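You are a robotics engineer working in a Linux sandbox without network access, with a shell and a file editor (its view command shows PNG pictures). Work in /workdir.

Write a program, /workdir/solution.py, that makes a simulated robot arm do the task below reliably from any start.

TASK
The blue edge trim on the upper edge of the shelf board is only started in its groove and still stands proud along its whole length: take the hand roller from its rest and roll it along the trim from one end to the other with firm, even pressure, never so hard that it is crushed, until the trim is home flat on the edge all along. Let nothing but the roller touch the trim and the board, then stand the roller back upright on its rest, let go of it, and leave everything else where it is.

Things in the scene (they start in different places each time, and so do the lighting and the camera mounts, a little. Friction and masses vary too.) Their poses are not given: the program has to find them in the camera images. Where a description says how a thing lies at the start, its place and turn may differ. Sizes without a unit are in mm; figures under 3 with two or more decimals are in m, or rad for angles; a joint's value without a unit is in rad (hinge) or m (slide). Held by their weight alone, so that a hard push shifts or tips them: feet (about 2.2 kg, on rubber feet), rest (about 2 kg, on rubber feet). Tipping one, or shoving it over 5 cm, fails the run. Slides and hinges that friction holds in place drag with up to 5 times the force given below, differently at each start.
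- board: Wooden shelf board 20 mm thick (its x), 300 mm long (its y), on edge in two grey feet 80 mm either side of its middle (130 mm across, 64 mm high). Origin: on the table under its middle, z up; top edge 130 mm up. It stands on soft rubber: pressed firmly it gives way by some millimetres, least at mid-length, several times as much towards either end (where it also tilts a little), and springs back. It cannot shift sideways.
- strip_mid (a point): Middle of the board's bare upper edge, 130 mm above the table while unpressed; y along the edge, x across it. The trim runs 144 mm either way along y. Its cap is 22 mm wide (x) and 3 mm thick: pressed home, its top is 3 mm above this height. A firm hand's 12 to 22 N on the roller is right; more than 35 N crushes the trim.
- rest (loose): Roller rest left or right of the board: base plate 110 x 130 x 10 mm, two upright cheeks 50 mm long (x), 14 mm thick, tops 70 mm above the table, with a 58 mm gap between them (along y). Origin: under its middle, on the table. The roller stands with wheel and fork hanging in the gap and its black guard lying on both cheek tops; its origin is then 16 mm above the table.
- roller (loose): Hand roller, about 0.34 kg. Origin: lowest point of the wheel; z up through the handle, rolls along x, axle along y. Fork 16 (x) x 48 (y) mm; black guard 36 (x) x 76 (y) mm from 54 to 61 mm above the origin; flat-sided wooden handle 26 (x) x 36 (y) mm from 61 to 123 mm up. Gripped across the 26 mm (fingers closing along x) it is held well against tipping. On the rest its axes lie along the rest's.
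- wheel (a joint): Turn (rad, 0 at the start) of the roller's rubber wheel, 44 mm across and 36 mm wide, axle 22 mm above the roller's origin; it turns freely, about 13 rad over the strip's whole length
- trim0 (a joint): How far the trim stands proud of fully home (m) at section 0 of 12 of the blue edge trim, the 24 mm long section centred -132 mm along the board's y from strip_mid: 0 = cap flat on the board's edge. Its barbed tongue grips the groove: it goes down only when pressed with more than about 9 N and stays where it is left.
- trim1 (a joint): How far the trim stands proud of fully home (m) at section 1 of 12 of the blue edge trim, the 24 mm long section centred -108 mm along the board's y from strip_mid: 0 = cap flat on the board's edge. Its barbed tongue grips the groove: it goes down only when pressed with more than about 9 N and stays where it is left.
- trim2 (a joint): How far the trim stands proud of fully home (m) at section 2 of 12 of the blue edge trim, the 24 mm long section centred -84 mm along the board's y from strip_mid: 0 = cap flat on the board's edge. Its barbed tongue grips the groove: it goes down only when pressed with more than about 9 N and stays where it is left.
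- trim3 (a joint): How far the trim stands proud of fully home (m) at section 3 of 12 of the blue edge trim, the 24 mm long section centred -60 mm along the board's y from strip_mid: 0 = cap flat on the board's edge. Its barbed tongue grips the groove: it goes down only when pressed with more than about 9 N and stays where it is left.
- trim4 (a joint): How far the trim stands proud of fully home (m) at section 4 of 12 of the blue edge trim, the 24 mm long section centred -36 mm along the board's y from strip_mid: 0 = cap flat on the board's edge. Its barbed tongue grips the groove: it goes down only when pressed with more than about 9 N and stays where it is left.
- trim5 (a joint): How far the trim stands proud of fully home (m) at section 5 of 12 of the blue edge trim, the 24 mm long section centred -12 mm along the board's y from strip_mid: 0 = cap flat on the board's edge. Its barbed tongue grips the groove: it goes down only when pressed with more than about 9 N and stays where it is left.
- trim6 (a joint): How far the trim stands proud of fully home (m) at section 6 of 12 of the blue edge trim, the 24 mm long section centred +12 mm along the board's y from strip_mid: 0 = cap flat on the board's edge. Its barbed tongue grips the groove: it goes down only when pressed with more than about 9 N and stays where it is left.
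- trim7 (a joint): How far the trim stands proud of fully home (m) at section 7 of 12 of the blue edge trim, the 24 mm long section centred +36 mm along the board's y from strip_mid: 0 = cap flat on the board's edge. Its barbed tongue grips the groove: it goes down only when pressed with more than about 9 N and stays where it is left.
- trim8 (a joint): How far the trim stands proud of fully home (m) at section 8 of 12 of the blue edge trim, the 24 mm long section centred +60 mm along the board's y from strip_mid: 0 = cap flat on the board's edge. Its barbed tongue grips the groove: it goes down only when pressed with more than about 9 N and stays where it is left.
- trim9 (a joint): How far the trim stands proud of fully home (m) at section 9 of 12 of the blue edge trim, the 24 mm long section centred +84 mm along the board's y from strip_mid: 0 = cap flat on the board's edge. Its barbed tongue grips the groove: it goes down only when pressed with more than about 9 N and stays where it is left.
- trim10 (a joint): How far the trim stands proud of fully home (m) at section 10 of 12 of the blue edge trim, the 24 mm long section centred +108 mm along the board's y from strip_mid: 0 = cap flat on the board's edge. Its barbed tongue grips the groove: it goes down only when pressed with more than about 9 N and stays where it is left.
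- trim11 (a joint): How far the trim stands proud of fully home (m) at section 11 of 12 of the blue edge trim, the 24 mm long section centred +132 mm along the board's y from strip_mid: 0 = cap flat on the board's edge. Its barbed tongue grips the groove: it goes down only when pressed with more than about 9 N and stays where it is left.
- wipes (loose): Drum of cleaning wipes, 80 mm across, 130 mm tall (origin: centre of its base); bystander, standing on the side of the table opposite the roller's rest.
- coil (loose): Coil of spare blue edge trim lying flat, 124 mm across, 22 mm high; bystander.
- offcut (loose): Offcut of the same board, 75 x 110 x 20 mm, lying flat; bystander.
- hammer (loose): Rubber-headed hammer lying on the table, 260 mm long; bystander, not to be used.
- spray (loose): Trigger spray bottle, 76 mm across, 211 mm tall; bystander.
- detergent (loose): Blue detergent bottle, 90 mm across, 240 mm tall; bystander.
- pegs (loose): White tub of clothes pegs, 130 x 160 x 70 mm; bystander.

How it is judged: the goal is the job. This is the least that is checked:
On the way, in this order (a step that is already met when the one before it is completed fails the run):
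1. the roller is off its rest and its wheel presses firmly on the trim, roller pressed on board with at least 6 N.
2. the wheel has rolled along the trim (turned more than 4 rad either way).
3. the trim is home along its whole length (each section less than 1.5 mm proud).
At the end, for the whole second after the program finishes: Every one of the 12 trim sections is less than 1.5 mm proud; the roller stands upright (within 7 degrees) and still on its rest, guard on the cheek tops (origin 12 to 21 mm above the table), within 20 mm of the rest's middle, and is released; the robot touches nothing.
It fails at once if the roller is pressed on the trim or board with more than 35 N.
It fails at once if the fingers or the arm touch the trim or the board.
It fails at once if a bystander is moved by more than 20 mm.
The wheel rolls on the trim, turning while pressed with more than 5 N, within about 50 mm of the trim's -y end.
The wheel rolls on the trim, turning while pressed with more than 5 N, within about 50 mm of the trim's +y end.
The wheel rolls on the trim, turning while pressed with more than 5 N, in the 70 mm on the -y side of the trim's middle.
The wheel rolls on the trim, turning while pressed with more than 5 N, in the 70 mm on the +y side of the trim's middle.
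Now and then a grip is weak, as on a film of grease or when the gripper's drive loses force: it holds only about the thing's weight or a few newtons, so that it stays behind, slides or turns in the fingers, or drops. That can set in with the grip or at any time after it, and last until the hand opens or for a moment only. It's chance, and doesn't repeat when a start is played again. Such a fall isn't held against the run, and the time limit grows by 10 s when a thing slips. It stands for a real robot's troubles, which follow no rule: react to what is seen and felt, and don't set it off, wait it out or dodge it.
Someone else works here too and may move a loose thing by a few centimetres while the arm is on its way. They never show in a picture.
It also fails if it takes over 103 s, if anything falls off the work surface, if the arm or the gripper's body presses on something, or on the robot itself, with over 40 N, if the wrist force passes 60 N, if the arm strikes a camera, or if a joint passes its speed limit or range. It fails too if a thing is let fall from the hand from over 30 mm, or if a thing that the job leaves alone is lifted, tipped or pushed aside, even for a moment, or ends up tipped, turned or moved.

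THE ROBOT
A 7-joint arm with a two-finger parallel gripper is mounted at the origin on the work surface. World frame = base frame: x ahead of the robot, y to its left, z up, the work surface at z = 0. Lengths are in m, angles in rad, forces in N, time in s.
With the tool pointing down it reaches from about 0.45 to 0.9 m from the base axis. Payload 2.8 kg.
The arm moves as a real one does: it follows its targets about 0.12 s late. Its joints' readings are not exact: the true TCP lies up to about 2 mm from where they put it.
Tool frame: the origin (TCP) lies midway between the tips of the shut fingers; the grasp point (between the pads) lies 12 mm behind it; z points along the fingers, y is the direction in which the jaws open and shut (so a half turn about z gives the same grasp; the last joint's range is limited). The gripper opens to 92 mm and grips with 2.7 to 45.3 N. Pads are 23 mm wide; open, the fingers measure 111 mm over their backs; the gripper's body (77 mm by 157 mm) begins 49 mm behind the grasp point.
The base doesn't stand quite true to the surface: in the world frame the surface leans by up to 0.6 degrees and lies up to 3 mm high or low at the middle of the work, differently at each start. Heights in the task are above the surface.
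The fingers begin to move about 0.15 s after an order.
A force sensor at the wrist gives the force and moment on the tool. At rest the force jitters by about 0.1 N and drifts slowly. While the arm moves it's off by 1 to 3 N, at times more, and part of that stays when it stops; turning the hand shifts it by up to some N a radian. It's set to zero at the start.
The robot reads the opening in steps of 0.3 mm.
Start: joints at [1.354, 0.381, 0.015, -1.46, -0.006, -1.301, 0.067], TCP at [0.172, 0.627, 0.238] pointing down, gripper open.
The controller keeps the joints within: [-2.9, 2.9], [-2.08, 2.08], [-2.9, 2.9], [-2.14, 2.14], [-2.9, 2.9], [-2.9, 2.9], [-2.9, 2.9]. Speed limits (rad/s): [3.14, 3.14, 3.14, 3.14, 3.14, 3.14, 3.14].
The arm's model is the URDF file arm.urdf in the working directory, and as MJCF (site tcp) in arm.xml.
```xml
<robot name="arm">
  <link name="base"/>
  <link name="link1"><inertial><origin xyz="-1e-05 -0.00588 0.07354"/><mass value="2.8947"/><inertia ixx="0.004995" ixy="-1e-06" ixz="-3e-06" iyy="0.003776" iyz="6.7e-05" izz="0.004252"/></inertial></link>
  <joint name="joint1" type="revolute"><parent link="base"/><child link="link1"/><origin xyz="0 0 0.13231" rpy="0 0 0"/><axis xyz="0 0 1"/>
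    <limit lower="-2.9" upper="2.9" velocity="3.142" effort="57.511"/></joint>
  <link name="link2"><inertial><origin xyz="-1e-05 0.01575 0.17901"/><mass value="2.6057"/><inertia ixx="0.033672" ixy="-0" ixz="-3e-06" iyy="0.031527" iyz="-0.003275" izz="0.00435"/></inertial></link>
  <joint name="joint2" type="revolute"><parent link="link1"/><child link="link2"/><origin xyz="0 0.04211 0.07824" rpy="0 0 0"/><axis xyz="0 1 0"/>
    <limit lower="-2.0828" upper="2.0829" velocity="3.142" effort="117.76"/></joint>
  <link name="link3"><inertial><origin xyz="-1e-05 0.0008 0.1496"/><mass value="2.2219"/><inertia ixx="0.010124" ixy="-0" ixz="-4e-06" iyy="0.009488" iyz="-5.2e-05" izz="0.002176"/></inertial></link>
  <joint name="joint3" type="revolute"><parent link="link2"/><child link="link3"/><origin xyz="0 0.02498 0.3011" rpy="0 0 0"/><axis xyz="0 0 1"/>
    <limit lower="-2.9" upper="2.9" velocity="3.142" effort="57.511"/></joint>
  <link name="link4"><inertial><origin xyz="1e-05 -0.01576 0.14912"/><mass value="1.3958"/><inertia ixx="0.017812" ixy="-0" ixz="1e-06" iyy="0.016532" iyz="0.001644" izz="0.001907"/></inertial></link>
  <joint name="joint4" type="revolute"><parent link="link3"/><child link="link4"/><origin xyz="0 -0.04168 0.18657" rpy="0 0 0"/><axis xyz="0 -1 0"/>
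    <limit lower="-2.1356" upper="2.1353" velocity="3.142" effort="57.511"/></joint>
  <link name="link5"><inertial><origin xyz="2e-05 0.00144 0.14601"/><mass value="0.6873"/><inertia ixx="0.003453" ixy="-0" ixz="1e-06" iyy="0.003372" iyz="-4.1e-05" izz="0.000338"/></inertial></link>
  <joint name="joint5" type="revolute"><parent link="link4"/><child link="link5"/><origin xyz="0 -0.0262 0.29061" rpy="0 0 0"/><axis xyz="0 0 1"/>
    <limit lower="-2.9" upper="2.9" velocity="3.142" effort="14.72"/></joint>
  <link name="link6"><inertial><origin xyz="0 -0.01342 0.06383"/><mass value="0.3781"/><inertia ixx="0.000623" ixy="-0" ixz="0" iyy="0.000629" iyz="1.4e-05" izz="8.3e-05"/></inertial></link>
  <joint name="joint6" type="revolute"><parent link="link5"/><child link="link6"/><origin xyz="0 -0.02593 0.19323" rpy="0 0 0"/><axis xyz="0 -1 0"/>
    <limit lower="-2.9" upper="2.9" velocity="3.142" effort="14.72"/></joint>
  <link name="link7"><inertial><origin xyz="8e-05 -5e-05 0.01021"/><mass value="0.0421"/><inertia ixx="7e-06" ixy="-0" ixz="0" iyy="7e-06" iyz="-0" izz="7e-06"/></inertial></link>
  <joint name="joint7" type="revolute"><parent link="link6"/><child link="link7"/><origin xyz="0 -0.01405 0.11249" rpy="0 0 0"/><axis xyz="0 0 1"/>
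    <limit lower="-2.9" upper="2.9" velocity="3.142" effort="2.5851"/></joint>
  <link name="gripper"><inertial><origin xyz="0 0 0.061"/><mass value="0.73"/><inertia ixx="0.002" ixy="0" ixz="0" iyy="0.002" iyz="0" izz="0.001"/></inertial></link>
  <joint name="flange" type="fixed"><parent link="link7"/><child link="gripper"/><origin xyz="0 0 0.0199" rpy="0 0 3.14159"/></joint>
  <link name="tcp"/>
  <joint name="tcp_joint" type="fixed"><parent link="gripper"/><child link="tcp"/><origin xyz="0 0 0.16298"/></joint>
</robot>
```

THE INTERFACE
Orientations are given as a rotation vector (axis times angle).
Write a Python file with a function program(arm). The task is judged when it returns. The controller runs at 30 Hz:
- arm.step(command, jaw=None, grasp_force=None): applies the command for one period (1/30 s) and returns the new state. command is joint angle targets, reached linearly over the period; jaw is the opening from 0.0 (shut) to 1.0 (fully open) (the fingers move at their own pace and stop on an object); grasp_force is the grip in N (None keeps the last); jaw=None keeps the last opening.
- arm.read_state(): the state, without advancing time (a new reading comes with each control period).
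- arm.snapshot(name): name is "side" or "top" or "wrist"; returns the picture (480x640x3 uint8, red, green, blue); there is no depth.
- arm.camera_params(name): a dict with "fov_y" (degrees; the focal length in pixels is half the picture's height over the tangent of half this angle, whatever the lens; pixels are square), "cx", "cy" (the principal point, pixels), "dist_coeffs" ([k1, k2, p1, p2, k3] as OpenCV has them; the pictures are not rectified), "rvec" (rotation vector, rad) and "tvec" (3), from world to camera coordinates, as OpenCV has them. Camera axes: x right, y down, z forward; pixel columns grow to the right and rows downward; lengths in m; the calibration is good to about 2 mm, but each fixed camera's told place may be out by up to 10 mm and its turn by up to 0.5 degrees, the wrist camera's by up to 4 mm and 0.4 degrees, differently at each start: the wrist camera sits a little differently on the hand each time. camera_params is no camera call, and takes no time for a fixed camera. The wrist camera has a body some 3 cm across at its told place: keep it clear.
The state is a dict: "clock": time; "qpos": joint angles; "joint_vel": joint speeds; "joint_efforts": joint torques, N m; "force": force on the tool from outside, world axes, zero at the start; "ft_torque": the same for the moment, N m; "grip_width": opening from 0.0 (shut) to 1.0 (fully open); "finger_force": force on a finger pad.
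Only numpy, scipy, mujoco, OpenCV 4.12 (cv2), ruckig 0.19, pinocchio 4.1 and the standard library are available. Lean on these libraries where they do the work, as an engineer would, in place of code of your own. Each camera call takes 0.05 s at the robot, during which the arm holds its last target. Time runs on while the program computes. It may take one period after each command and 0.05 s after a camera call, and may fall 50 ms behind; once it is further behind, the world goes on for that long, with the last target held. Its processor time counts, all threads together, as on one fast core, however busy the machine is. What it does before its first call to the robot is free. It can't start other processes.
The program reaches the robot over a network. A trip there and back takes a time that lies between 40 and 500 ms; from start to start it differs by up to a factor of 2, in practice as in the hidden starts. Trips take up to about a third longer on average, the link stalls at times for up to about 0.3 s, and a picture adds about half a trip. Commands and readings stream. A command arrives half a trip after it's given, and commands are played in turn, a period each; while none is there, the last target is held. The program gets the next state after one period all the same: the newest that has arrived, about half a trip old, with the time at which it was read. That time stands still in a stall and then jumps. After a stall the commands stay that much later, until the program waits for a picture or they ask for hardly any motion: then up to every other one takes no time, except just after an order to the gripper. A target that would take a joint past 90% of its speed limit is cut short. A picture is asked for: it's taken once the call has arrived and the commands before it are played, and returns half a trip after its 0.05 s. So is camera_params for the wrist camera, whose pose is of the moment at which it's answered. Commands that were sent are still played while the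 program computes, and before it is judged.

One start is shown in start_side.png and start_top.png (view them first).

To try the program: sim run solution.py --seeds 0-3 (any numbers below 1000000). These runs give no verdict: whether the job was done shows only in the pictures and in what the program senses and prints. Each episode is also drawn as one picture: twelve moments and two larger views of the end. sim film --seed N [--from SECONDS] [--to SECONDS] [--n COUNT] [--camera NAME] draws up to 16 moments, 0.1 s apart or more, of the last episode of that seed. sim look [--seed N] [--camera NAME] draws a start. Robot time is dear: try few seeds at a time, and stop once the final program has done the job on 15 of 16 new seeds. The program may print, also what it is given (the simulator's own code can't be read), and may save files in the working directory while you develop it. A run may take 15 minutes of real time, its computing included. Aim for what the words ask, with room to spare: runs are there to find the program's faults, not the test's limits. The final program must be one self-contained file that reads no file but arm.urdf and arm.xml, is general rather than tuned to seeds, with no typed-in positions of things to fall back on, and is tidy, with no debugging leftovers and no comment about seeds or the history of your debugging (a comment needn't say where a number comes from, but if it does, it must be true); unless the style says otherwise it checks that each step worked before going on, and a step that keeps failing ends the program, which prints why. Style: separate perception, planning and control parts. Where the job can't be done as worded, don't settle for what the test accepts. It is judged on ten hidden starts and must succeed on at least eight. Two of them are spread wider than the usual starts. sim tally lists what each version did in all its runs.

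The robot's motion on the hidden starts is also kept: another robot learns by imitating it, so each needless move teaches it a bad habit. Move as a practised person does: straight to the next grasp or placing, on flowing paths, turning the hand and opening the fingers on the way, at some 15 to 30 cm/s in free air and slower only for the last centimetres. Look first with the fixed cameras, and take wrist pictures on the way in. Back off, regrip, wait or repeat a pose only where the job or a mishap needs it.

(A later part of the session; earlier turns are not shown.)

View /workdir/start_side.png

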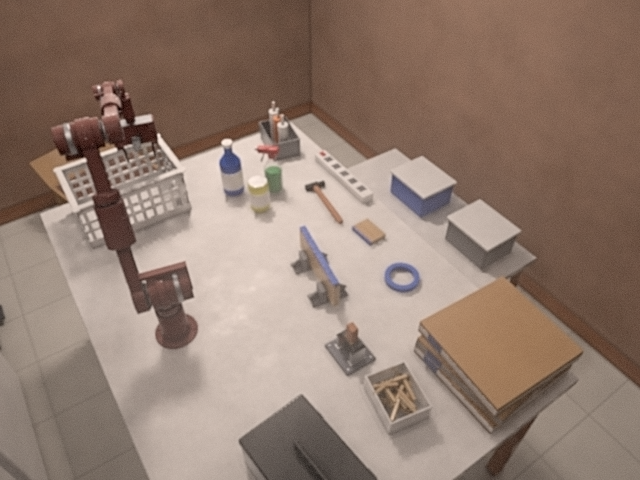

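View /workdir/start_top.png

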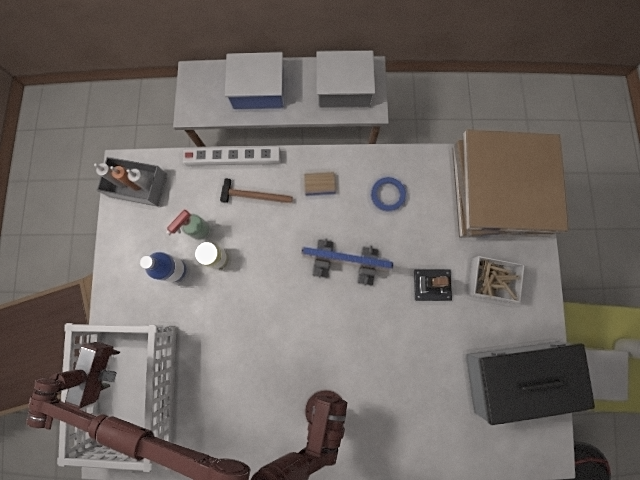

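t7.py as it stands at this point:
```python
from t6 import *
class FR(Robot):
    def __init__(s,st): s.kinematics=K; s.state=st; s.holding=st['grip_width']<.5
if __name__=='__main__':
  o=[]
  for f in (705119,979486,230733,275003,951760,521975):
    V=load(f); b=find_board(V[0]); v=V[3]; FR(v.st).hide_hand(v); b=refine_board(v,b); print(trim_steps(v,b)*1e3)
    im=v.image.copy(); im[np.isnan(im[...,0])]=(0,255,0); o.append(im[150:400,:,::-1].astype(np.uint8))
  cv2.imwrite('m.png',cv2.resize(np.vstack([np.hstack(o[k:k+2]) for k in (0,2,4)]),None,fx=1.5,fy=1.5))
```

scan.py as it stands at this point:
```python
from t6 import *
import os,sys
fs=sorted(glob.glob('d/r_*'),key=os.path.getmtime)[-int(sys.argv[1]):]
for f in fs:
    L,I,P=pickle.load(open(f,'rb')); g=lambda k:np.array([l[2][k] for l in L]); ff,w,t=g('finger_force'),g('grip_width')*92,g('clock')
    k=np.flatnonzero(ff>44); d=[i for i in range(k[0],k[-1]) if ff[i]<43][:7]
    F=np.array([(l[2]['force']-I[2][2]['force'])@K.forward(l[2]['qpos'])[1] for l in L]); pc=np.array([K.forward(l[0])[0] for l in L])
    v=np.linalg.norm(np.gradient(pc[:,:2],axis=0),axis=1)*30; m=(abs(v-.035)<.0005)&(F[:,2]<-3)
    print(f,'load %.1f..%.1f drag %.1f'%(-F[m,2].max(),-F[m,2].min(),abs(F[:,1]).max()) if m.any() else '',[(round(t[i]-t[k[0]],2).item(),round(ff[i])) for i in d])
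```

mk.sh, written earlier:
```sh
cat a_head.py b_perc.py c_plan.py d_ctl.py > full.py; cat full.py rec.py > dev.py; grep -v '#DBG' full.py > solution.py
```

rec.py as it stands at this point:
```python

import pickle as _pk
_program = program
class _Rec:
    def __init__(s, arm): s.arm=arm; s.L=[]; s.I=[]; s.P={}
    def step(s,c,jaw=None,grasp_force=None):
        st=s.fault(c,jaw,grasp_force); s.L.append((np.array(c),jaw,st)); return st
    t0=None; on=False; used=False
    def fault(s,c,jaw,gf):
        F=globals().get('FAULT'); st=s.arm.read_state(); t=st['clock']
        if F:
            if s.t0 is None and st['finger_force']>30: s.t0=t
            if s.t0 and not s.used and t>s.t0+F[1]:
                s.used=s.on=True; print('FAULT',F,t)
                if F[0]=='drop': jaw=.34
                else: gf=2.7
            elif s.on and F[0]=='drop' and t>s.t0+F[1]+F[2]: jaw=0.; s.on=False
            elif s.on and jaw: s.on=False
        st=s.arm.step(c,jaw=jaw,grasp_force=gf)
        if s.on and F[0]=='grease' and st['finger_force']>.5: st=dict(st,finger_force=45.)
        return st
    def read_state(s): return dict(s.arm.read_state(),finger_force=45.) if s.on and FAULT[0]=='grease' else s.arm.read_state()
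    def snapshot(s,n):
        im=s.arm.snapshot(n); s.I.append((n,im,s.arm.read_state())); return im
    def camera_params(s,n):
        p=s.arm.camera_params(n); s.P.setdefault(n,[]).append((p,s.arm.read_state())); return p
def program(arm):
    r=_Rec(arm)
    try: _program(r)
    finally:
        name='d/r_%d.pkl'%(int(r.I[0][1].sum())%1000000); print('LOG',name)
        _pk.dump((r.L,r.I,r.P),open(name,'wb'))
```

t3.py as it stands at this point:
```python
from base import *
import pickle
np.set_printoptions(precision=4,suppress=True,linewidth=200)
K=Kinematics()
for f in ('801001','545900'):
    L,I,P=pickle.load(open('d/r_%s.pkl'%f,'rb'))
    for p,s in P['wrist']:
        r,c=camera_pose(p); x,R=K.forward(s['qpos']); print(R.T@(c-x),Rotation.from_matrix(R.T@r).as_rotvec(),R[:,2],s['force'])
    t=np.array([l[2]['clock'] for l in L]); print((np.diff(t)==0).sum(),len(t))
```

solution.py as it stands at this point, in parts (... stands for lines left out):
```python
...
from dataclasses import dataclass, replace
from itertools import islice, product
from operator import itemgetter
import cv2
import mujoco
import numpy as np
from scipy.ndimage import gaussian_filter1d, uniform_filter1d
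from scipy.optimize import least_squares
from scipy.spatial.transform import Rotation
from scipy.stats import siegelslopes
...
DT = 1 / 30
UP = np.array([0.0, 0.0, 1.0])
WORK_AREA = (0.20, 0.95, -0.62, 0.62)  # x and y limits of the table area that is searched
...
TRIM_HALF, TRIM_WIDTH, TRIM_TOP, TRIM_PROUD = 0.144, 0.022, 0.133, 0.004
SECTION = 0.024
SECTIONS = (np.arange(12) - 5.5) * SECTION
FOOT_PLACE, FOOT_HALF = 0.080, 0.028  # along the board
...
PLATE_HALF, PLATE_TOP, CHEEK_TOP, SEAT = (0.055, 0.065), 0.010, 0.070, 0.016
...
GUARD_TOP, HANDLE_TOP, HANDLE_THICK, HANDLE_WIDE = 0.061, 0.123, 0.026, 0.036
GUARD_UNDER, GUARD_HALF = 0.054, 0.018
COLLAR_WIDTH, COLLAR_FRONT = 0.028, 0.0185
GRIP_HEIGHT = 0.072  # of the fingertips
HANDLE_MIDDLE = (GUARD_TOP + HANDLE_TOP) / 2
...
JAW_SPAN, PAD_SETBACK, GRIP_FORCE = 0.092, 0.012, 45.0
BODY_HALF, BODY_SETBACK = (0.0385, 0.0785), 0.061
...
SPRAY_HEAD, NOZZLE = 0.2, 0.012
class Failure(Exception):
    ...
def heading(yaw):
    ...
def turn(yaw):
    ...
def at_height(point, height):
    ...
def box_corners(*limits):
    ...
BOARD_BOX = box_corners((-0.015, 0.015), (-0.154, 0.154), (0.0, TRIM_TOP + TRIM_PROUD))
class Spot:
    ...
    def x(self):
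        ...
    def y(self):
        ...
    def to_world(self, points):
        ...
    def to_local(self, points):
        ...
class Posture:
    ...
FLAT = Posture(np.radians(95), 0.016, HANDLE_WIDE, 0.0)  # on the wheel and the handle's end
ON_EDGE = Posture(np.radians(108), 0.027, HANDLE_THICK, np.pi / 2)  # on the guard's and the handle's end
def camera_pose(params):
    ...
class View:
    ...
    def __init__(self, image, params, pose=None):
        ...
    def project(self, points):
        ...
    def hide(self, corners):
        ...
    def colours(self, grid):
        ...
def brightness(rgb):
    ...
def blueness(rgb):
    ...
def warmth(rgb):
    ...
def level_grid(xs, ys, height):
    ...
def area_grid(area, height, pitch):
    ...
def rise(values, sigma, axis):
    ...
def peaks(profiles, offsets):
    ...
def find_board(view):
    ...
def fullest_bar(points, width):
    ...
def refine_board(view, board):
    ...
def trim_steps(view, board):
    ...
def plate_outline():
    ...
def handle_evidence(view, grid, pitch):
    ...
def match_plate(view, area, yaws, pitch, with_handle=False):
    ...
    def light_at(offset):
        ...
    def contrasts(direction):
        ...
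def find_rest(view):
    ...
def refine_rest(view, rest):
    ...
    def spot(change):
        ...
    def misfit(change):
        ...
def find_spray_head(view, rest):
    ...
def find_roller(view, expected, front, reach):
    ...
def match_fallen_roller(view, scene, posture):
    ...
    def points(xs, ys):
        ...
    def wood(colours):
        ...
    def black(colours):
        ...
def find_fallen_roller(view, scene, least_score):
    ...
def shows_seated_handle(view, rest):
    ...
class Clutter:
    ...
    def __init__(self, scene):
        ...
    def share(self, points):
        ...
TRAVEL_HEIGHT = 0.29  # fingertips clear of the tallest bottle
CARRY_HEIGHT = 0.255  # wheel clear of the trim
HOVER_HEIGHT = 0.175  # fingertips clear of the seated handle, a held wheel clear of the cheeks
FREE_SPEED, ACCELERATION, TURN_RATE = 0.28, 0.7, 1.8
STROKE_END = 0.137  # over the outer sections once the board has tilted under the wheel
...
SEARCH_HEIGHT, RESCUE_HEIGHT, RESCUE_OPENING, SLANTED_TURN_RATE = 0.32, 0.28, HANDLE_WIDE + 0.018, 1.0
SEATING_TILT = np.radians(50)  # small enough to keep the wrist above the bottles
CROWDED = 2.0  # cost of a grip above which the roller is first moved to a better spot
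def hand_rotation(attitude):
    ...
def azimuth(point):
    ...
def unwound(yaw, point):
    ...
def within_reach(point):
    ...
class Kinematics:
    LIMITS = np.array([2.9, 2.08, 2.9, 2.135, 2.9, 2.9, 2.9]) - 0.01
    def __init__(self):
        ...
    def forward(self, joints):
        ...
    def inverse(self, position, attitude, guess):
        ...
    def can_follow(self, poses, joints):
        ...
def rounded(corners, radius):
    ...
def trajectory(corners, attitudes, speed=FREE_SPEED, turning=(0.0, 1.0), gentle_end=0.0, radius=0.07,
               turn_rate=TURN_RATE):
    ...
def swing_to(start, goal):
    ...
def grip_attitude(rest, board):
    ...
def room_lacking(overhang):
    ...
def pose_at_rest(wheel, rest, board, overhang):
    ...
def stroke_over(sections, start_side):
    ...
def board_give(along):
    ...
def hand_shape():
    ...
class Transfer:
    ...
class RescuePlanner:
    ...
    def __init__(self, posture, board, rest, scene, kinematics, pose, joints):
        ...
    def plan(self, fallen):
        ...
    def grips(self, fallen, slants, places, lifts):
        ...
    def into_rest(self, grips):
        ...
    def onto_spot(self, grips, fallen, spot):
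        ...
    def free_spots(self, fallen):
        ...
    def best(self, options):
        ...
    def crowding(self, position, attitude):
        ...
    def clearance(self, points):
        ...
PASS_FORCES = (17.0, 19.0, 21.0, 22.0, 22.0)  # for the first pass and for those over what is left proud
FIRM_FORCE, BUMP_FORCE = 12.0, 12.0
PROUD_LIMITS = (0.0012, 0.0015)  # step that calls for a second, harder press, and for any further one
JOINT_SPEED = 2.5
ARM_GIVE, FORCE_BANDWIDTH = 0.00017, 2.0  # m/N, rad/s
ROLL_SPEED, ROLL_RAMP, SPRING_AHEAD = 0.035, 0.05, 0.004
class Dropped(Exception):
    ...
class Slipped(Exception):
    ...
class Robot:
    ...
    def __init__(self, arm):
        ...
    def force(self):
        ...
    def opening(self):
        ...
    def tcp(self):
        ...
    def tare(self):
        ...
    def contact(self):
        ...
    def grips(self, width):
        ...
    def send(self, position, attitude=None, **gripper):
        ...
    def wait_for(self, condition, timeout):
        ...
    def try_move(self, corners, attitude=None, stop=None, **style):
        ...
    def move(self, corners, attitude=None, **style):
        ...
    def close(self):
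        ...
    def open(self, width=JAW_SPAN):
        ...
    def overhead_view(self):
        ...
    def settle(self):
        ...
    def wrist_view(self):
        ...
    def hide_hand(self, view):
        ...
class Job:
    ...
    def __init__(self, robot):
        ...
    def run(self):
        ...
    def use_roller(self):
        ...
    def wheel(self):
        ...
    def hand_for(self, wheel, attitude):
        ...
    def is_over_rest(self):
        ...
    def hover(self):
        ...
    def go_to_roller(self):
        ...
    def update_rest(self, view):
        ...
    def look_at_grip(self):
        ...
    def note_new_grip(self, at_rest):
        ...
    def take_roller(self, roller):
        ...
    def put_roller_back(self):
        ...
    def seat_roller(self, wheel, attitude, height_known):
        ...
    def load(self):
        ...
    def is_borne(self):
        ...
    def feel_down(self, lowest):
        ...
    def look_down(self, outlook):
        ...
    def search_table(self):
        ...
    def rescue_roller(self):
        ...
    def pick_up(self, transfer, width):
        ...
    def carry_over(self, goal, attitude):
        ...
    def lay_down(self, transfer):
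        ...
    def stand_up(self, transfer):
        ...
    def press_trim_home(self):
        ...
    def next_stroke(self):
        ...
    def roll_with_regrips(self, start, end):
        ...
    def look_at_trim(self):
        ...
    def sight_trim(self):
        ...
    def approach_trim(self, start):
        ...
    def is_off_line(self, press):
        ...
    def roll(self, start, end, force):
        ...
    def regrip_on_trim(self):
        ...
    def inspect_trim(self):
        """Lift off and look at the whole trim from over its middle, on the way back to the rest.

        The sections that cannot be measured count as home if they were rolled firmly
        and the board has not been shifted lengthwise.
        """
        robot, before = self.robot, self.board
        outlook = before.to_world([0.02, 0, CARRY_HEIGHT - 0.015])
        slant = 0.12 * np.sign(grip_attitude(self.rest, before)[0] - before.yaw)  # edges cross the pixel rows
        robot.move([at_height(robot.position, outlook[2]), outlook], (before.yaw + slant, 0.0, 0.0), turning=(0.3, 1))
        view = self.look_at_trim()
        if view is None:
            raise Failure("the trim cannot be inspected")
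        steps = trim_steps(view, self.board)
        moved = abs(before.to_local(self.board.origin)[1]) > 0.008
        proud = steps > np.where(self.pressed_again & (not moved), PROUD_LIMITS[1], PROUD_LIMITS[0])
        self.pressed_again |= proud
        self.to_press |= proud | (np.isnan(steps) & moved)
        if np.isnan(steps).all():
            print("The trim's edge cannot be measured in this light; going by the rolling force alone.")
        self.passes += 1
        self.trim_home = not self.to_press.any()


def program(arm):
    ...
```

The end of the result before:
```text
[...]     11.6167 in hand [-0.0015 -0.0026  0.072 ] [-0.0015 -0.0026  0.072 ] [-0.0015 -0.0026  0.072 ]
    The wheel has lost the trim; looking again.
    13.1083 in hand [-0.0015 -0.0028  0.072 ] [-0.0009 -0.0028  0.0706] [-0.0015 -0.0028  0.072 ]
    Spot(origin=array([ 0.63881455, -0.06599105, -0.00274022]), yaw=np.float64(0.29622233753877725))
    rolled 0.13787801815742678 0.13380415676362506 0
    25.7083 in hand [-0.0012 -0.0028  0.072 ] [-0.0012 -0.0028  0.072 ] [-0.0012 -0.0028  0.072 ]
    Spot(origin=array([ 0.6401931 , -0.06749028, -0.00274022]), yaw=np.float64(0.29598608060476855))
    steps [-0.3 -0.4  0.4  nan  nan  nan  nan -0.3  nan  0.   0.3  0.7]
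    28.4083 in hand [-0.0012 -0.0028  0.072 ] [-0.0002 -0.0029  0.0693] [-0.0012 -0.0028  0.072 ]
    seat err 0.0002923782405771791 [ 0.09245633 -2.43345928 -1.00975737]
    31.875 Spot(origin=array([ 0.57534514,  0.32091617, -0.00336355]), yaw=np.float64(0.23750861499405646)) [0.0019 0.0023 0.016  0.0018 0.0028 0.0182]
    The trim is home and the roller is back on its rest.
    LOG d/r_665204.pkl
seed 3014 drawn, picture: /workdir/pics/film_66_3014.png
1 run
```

```bash
cd /workdir; sed -i 's/origin)\[1\]) > 0.008/origin)[1]) > 0.009/' d_ctl.py; sh mk.sh; python3 -c "
import pickle,cv2,numpy as np
o=[]
for f in (526560,954028):
    L,I,P=pickle.load(open('d/r_%d.pkl'%f,'rb')); o.append(np.hstack([I[k][1][...,::-1] for k in (1,3,-1)]))
cv2.imwrite('z.png',np.vstack(o))"; python3 show.py 954028; awk 'length>120' solution.py; sim run solution.py --seeds 4000-4015 | grep -v -e printed: -e drawn | sed 's/(forces smoothed.*limit)//'
```

View /workdir/z.png

View /workdir/p.png

```text
seed 4000: ran (31.73 s, 0.3 s of it while the program computed)
  peaks : {'wrist_N': 18.83, 'joint_speed': 0.48}
    The trim is home and the roller is back on its rest.
seed 4001: ran (31.52 s, 0.27 s of it while the program computed)
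  peaks : {'wrist_N': 19.82, 'joint_speed': 0.49}
    The trim is home and the roller is back on its rest.
seed 4002: ran (36.88 s, 0.47 s of it while the program computed)
  peaks : {'wrist_N': 19.71, 'joint_speed': 0.4}; upsets: ['feet was moved 17 mm at 11.3 s']
    The wheel has lost the trim; looking again.
    The trim is home and the roller is back on its rest.
seed 4003: ran (31.21 s, 0.42 s of it while the program computed)
  peaks : {'wrist_N': 18.51, 'joint_speed': 0.53}
    The trim is home and the roller is back on its rest.
seed 4004: ran (31.82 s, 0.15 s of it while the program computed)
  peaks : {'wrist_N': 17.9, 'joint_speed': 0.52}; upsets: ['feet was moved 32 mm at 8.5 s']
    The wheel has lost the trim; looking again.
    The trim is home and the roller is back on its rest.
seed 4005: ran (28.76 s, 0.22 s of it while the program computed)
  peaks : {'wrist_N': 24.02, 'joint_speed': 0.5}
    Stopped: the roller does not go down into its rest.
seed 4006: ran (27.62 s, 0.23 s of it while the program computed)
  peaks : {'wrist_N': 19.01, 'joint_speed': 0.48}
    The trim is home and the roller is back on its rest.
seed 4007: ran (38.64 s, 0.28 s of it while the program computed)
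  peaks : {'wrist_N': 20.22, 'joint_speed': 0.43}; upsets: ['feet was moved 26 mm at 14.6 s']
    The roller has left the fingers.
    The wheel has lost the trim; looking again.
    The trim is home and the roller is back on its rest.
seed 4008: ran (28.79 s, 0.18 s of it while the program computed)
  peaks : {'wrist_N': 18.24, 'joint_speed': 0.51}; upsets: ['feet was moved 23 mm at 13.1 s']
    The trim is home and the roller is back on its rest.
seed 4009: ran (29.43 s, 0.17 s of it while the program computed)
  peaks : {'wrist_N': 20.04, 'joint_speed': 0.44}
    The trim is home and the roller is back on its rest.
seed 4010: ran (39.5 s, 0.31 s of it while the program computed)
  peaks : {'wrist_N': 18.45, 'joint_speed': 0.48}; upsets: ['feet was moved 19 mm at 9.0 s']
    The trim is home and the roller is back on its rest.
seed 4011: ran (47.69 s, 0.21 s of it while the program computed)
  peaks : {'wrist_N': 25.99, 'joint_speed': 0.53}; upsets: ['feet was moved 21 mm at 18.9 s']
    The grip gave way; renewing it with the roller standing on the trim.
    Stopped: the roller does not go down into its rest.
seed 4012: ran (30.21 s, 0.14 s of it while the program computed)
  peaks : {'wrist_N': 19.4, 'joint_speed': 0.43}
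    The trim is home and the roller is back on its rest.
seed 4013: ran (28.11 s, 0.17 s of it while the program computed)
  peaks : {'wrist_N': 20.33, 'joint_speed': 0.45}
    The trim is home and the roller is back on its rest.
seed 4014: ran (37.7 s, 0.2 s of it while the program computed)
  peaks : {'wrist_N': 20.82, 'joint_speed': 0.46}; upsets: ['feet was moved 34 mm at 15.5 s']
    The wheel has lost the trim; looking again.
    The trim is home and the roller is back on its rest.
seed 4015: ran (32.41 s, 0.23 s of it while the program computed)
  peaks : {'wrist_N': 16.85, 'joint_speed': 0.5}
    The trim is home and the roller is back on its rest.
16 run
```

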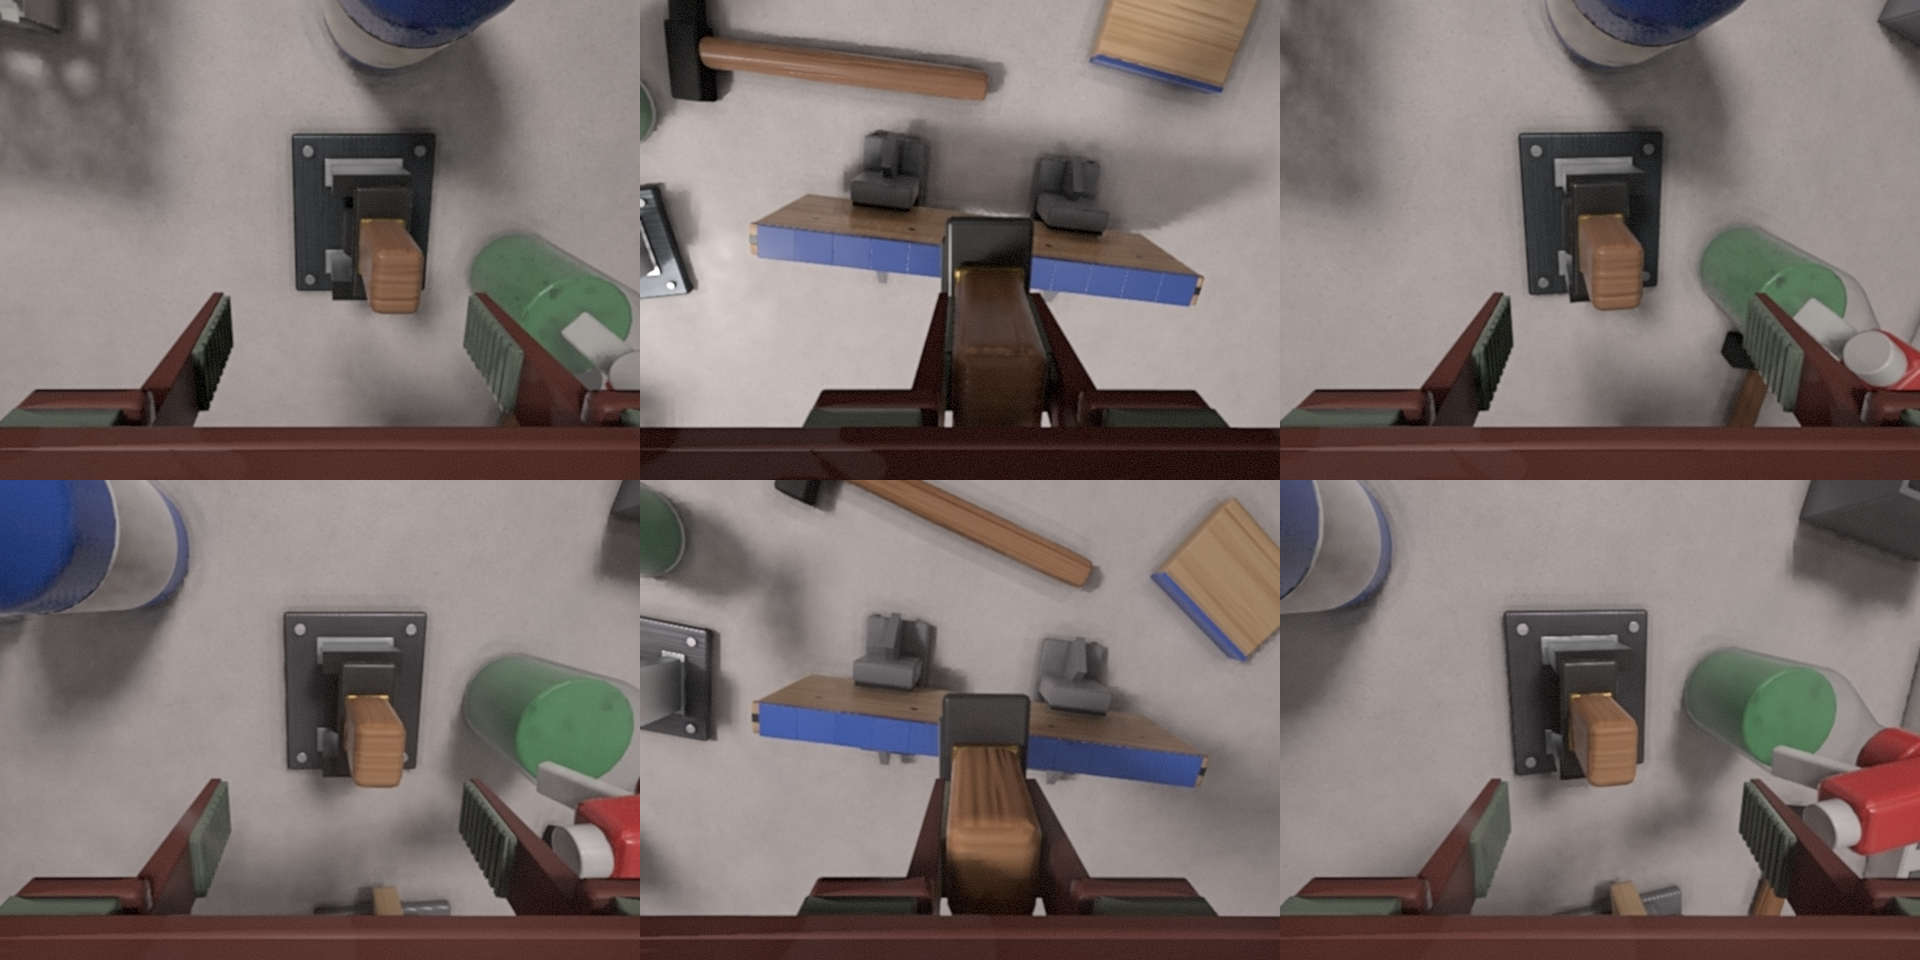

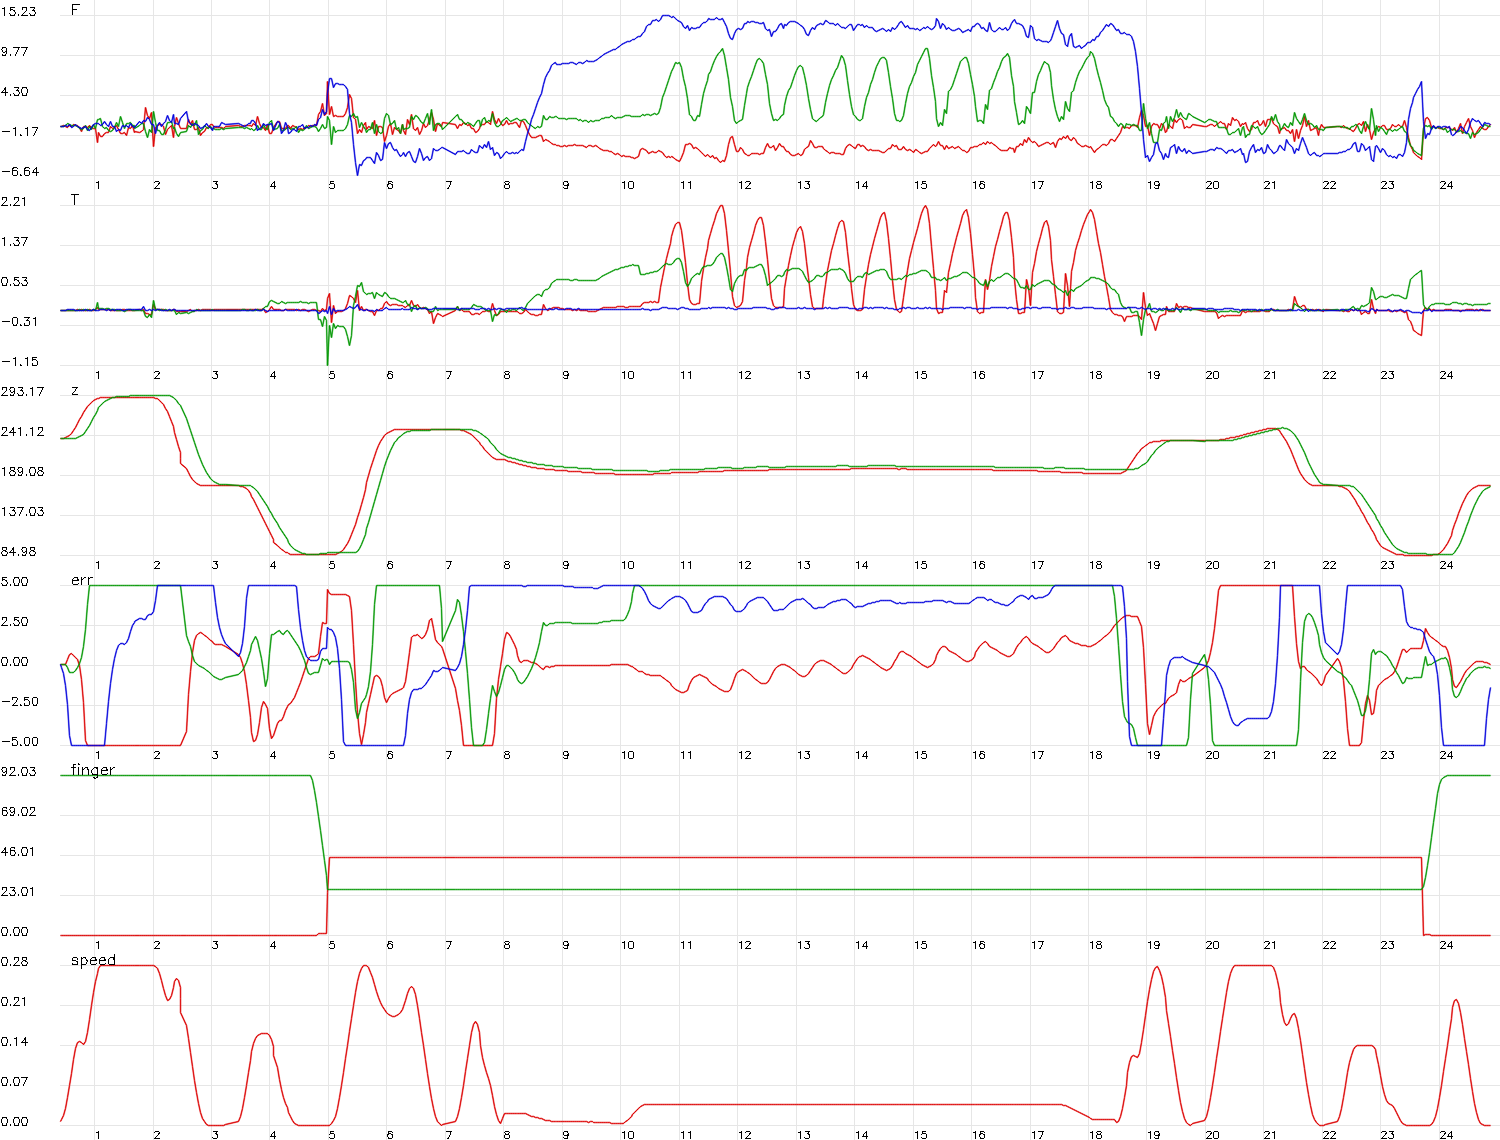

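```bash
cd /workdir; sim film --seed 4005 --from 6 --to 28 --n 16 --camera wrist > o.txt; sim film --seed 4011 --from 8 --to 47 --n 16 --camera wrist >> o.txt; cat o.txt; python3 -c "
import cv2,re,numpy as np
I=[cv2.imread(f) for f in re.findall(r'/\S+png',open('o.txt').read())]; cv2.imwrite('z.png',I[0]); cv2.imwrite('m.png',I[1])"
```

View /workdir/z.png

View /workdir/m.png

```text
picture: /workdir/pics/part_0_4005.png
picture: /workdir/pics/part_1_4011.png
```

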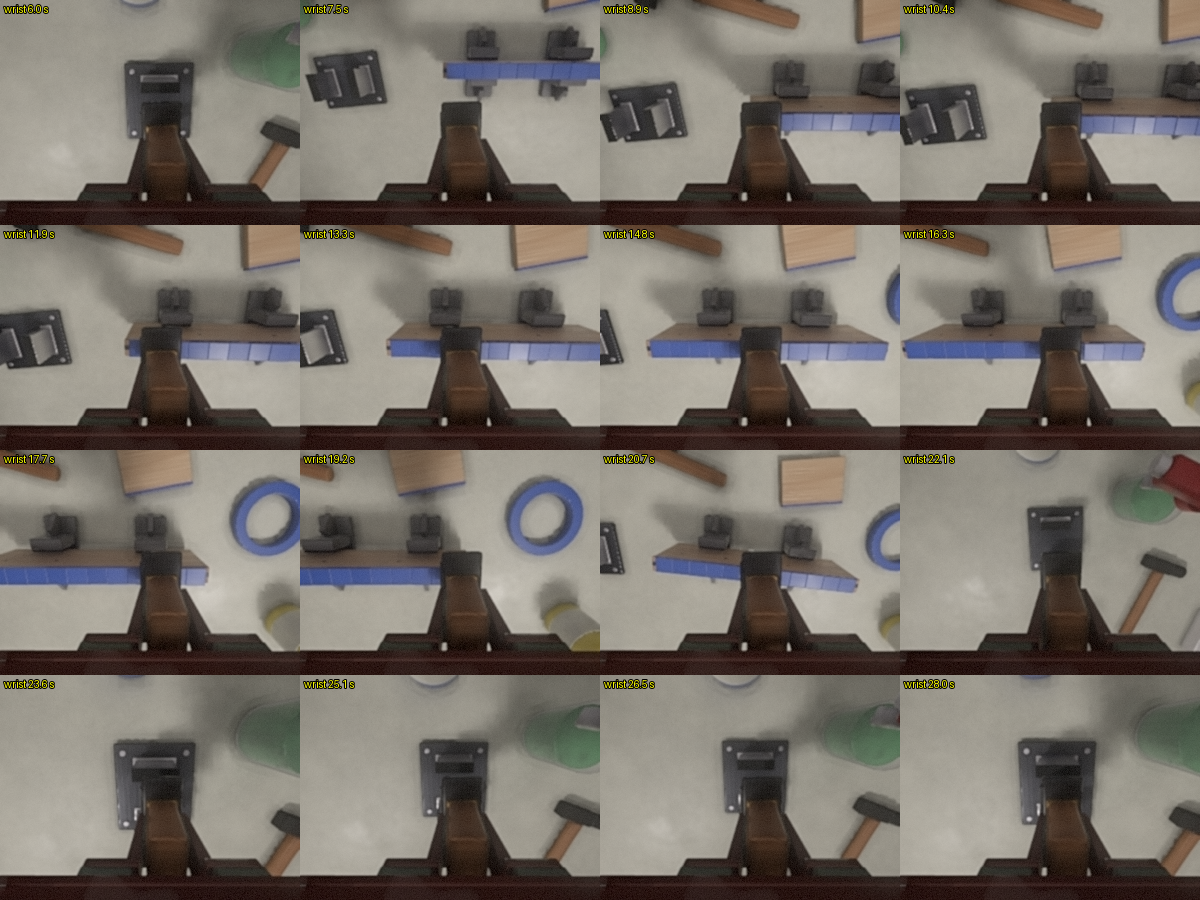

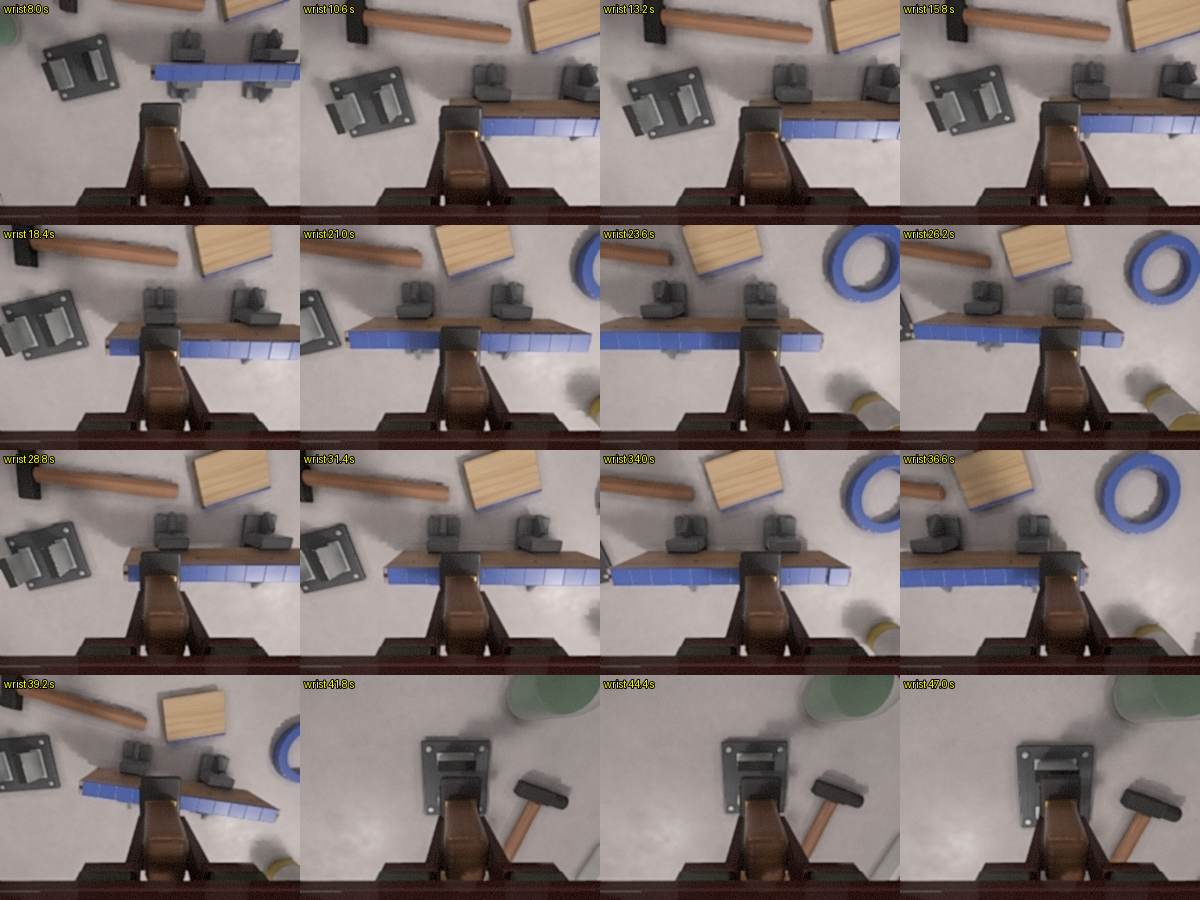

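```bash
cd /workdir; sim run dev.py --seeds 4005 > o.txt; cat o.txt; cat > t14.py <<'E'
from t7 import *
import re
f=re.search(r'r_(\d+)',open('o.txt').read())[1]
L,I,P=pickle.load(open('d/r_%s.pkl'%f,'rb')); s0=I[4][2]
for c,j,s in L:
    p,A=K.forward(s['qpos']); F=(s['force']-s0['force'])@A; T=(s['ft_torque']-s0['ft_torque'])@A
    if s['clock']>s0['clock'] and abs(F[2])>3: print(round(s['clock'],2),round(p[2]*1e3),F,T,round((.22*F[0]-T[1])/F[2]*1e3))
cv2.imwrite('z.png',np.hstack([cv2.resize(np.clip(i[1][120:330,250:420,::-1]*2.,0,255).astype(np.uint8),None,fx=2.3,fy=2.3) for i in I[1:6]]))
E
python3 t14.py | head -50; python3 scan.py 1
```

View /workdir/z.png

```text
seed 4005: ran (29.46 s, 0.36 s of it while the program computed)
  peaks (forces smoothed over 0.04 s; joint_speed as a share of its limit): {'wrist_N': 20.43, 'joint_speed': 0.5}
  printed:
    Spot(origin=array([0.59909514, 0.00593807, 0.        ]), yaw=np.float64(0.14060152126193134)) Spot(origin=array([0.516, 0.344, 0.   ]), yaw=np.float64(0.17453292519943295))
    lacking (-inf, np.float64(1.0))
       collar 14.43 w 28.25
    3.775 Spot(origin=array([ 0.51567666,  0.35492489, -0.00196154]), yaw=np.float64(0.23656805370898432)) [-0.0041 -0.0015  0.016  -0.0041 -0.0011  0.0182]
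       collar 19.20 w 28.00
    7.7 in hand [-0.0005  0.0007  0.072 ] [-0.0005  0.0007  0.072 ] [-0.0005  0.0007  0.072 ]
    Spot(origin=array([ 0.59463323,  0.01530295, -0.00196154]), yaw=np.float64(0.14278430938666475))
    rolled 0.13861314008189207 0.13329998130090268 0
       collar 21.55 w 28.00
    20.7167 in hand [-0.0005  0.001   0.072 ] [-0.0005  0.001   0.072 ] [-0.0005  0.001   0.072 ]
    Spot(origin=array([ 0.59651795,  0.01314885, -0.00196154]), yaw=np.float64(0.13515553260227858))
    steps [-0.3 -0.4  0.8  nan  nan  nan  nan -0.3  nan  0.4 -0.   0.4]
       collar 18.64 w 28.25
    23.1417 in hand [-0.0005  0.0009  0.072 ] [0.     0.0008 0.0706] [-0.0005  0.0009  0.072 ]
    seat err 0.025563711946337414 [ 1.54452661 -0.68656108 -4.19207646]
       collar 18.51 w 28.25
    24.9333 in hand [-0.0005  0.0012  0.072 ] [0.     0.0012 0.0706] [-0.0005  0.0012  0.072 ]
    seat err 0.0001918790484202182 [ 0.32912944 -2.14399263 -1.61944243]
       collar 15.56 w 28.25
    28.1167 Spot(origin=array([ 0.51554507,  0.35538949, -0.00209321]), yaw=np.float64(0.2374381130428455)) [0.0019 0.002  0.016  0.0018 0.0025 0.0181]
    The trim is home and the roller is back on its rest.
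    LOG d/r_923987.pkl
seed 4005 drawn, picture: /workdir/pics/film_83_4005.png
1 run
23.84 129 [ -1.74   0.17 -17.63] [0.03 0.1  0.  ] 27
23.88 128 [-1.02 -0.05 -4.65] [-0.11 -0.24  0.01] -4
24.04 107 [-1.03 -1.2   3.82] [ 0.13 -0.19 -0.  ] -8
25.63 130 [-0.32 -0.25 -4.64] [-0.02 -0.    0.  ] 14
25.67 127 [-1.86 -0.45 -4.78] [-0.05 -0.24 -0.02] 35
26.53 86 [-3.17 -1.3  -3.24] [ 0.22 -0.49 -0.03] 64
26.57 86 [-3.32 -1.86 -4.14] [ 0.3  -0.48 -0.04] 60
26.6 86 [-3.49 -2.4  -5.08] [ 0.38 -0.5  -0.06] 54
26.63 86 [-4.11 -2.63 -5.93] [ 0.43 -0.58 -0.07] 54
26.67 86 [-4.58 -2.96 -6.57] [ 0.47 -0.65 -0.07] 54
26.7 86 [-4.96 -3.24 -7.16] [ 0.51 -0.7  -0.08] 54
26.73 86 [-5.16 -3.29 -7.46] [ 0.53 -0.73 -0.08] 54
26.77 86 [-2.32  0.61 -4.45] [-0.05 -0.16  0.  ] 78
26.8 85 [-0.4  -0.4  -3.79] [0.01 0.04 0.01] 35
26.83 85 [ 0.08  0.74 -4.69] [-0.08  0.05 -0.03] 6
26.87 85 [-0.55 -0.26 -4.53] [0.01 0.01 0.  ] 29
26.9 85 [ 0.72 -0.56 -4.19] [0.04 0.06 0.  ] -23
26.93 85 [-0.29 -0.19 -3.75] [-0.01 -0.05  0.  ] 4
26.97 85 [-0.09 -0.07 -3.87] [-0.01 -0.04 -0.  ] -4
27.0 85 [-0.31 -0.32 -3.86] [-0.   -0.02 -0.01] 13
27.03 85 [-0.21 -0.23 -3.63] [-0.01 -0.03 -0.01] 5
27.07 85 [-0.1   0.02 -3.76] [-0.   -0.02 -0.01] 0
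27.1 85 [-0.15 -0.01 -3.93] [-0.   -0.02 -0.01] 3
27.13 85 [-0.22  0.26 -3.97] [-0.01 -0.02  0.  ] 6
27.17 85 [-0.32 -0.09 -3.68] [-0.   -0.02 -0.01] 13
27.2 85 [-0.48 -0.02 -3.69] [-0.02 -0.06 -0.01] 13
27.23 85 [ 0.19  0.46 -3.07] [-0.04 -0.02 -0.  ] -21
27.3 88 [-0.23  0.   -3.45] [ 0.01 -0.03  0.  ] 8
27.33 92 [-1.01 -0.18 -3.19] [ 0.01 -0.03 -0.01] 62
27.37 96 [-0.81 -0.15 -3.36] [ 0.03 -0.03 -0.  ] 44
27.4 102 [-0.03 -0.21 -3.2 ] [ 0.   -0.01 -0.01] -2
27.43 108 [-0.06 -0.21 -3.48] [-0.02 -0.05 -0.01] -10
27.47 114 [-0.23 -0.19 -3.09] [-0.01 -0.04 -0.02] 3
27.5 121 [-0.68 -0.37 -4.43] [-0.02 -0.03 -0.02] 28
27.53 129 [-0.59 -0.57 -4.53] [-0.02 -0.03 -0.01] 22
27.57 136 [-0.69 -0.83 -4.2 ] [-0.01 -0.03 -0.02] 29
27.6 143 [-0.26 -0.41 -4.45] [-0.01 -0.02 -0.  ] 8
27.63 149 [-1.08  0.07 -4.69] [-0.01 -0.02 -0.  ] 46
27.67 154 [-0.17  0.51 -4.23] [-0.01 -0.02 -0.  ] 5
27.7 159 [ 0.33  0.68 -4.51] [-0.   -0.02 -0.  ] -21
27.73 163 [-0.49 -0.25 -5.22] [-0.   -0.01 -0.02] 19
27.76 166 [-0.21  0.02 -4.51] [-0.01 -0.02  0.  ] 6
27.8 170 [-0.53 -0.04 -4.86] [ 0.01 -0.02 -0.02] 20
27.83 171 [-0.46 -0.09 -4.12] [-0.01 -0.04 -0.02] 15
27.87 173 [-0.37 -0.06 -3.97] [-0.01 -0.03 -0.01] 13
27.9 173 [-0.08 -0.07 -4.33] [-0.01 -0.03  0.01] -3
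27.93 174 [-0.12 -0.46 -4.01] [ 0.   -0.03 -0.  ] 0
d/r_923987.pkl load 4.1..21.0 drag 12.1 []
```

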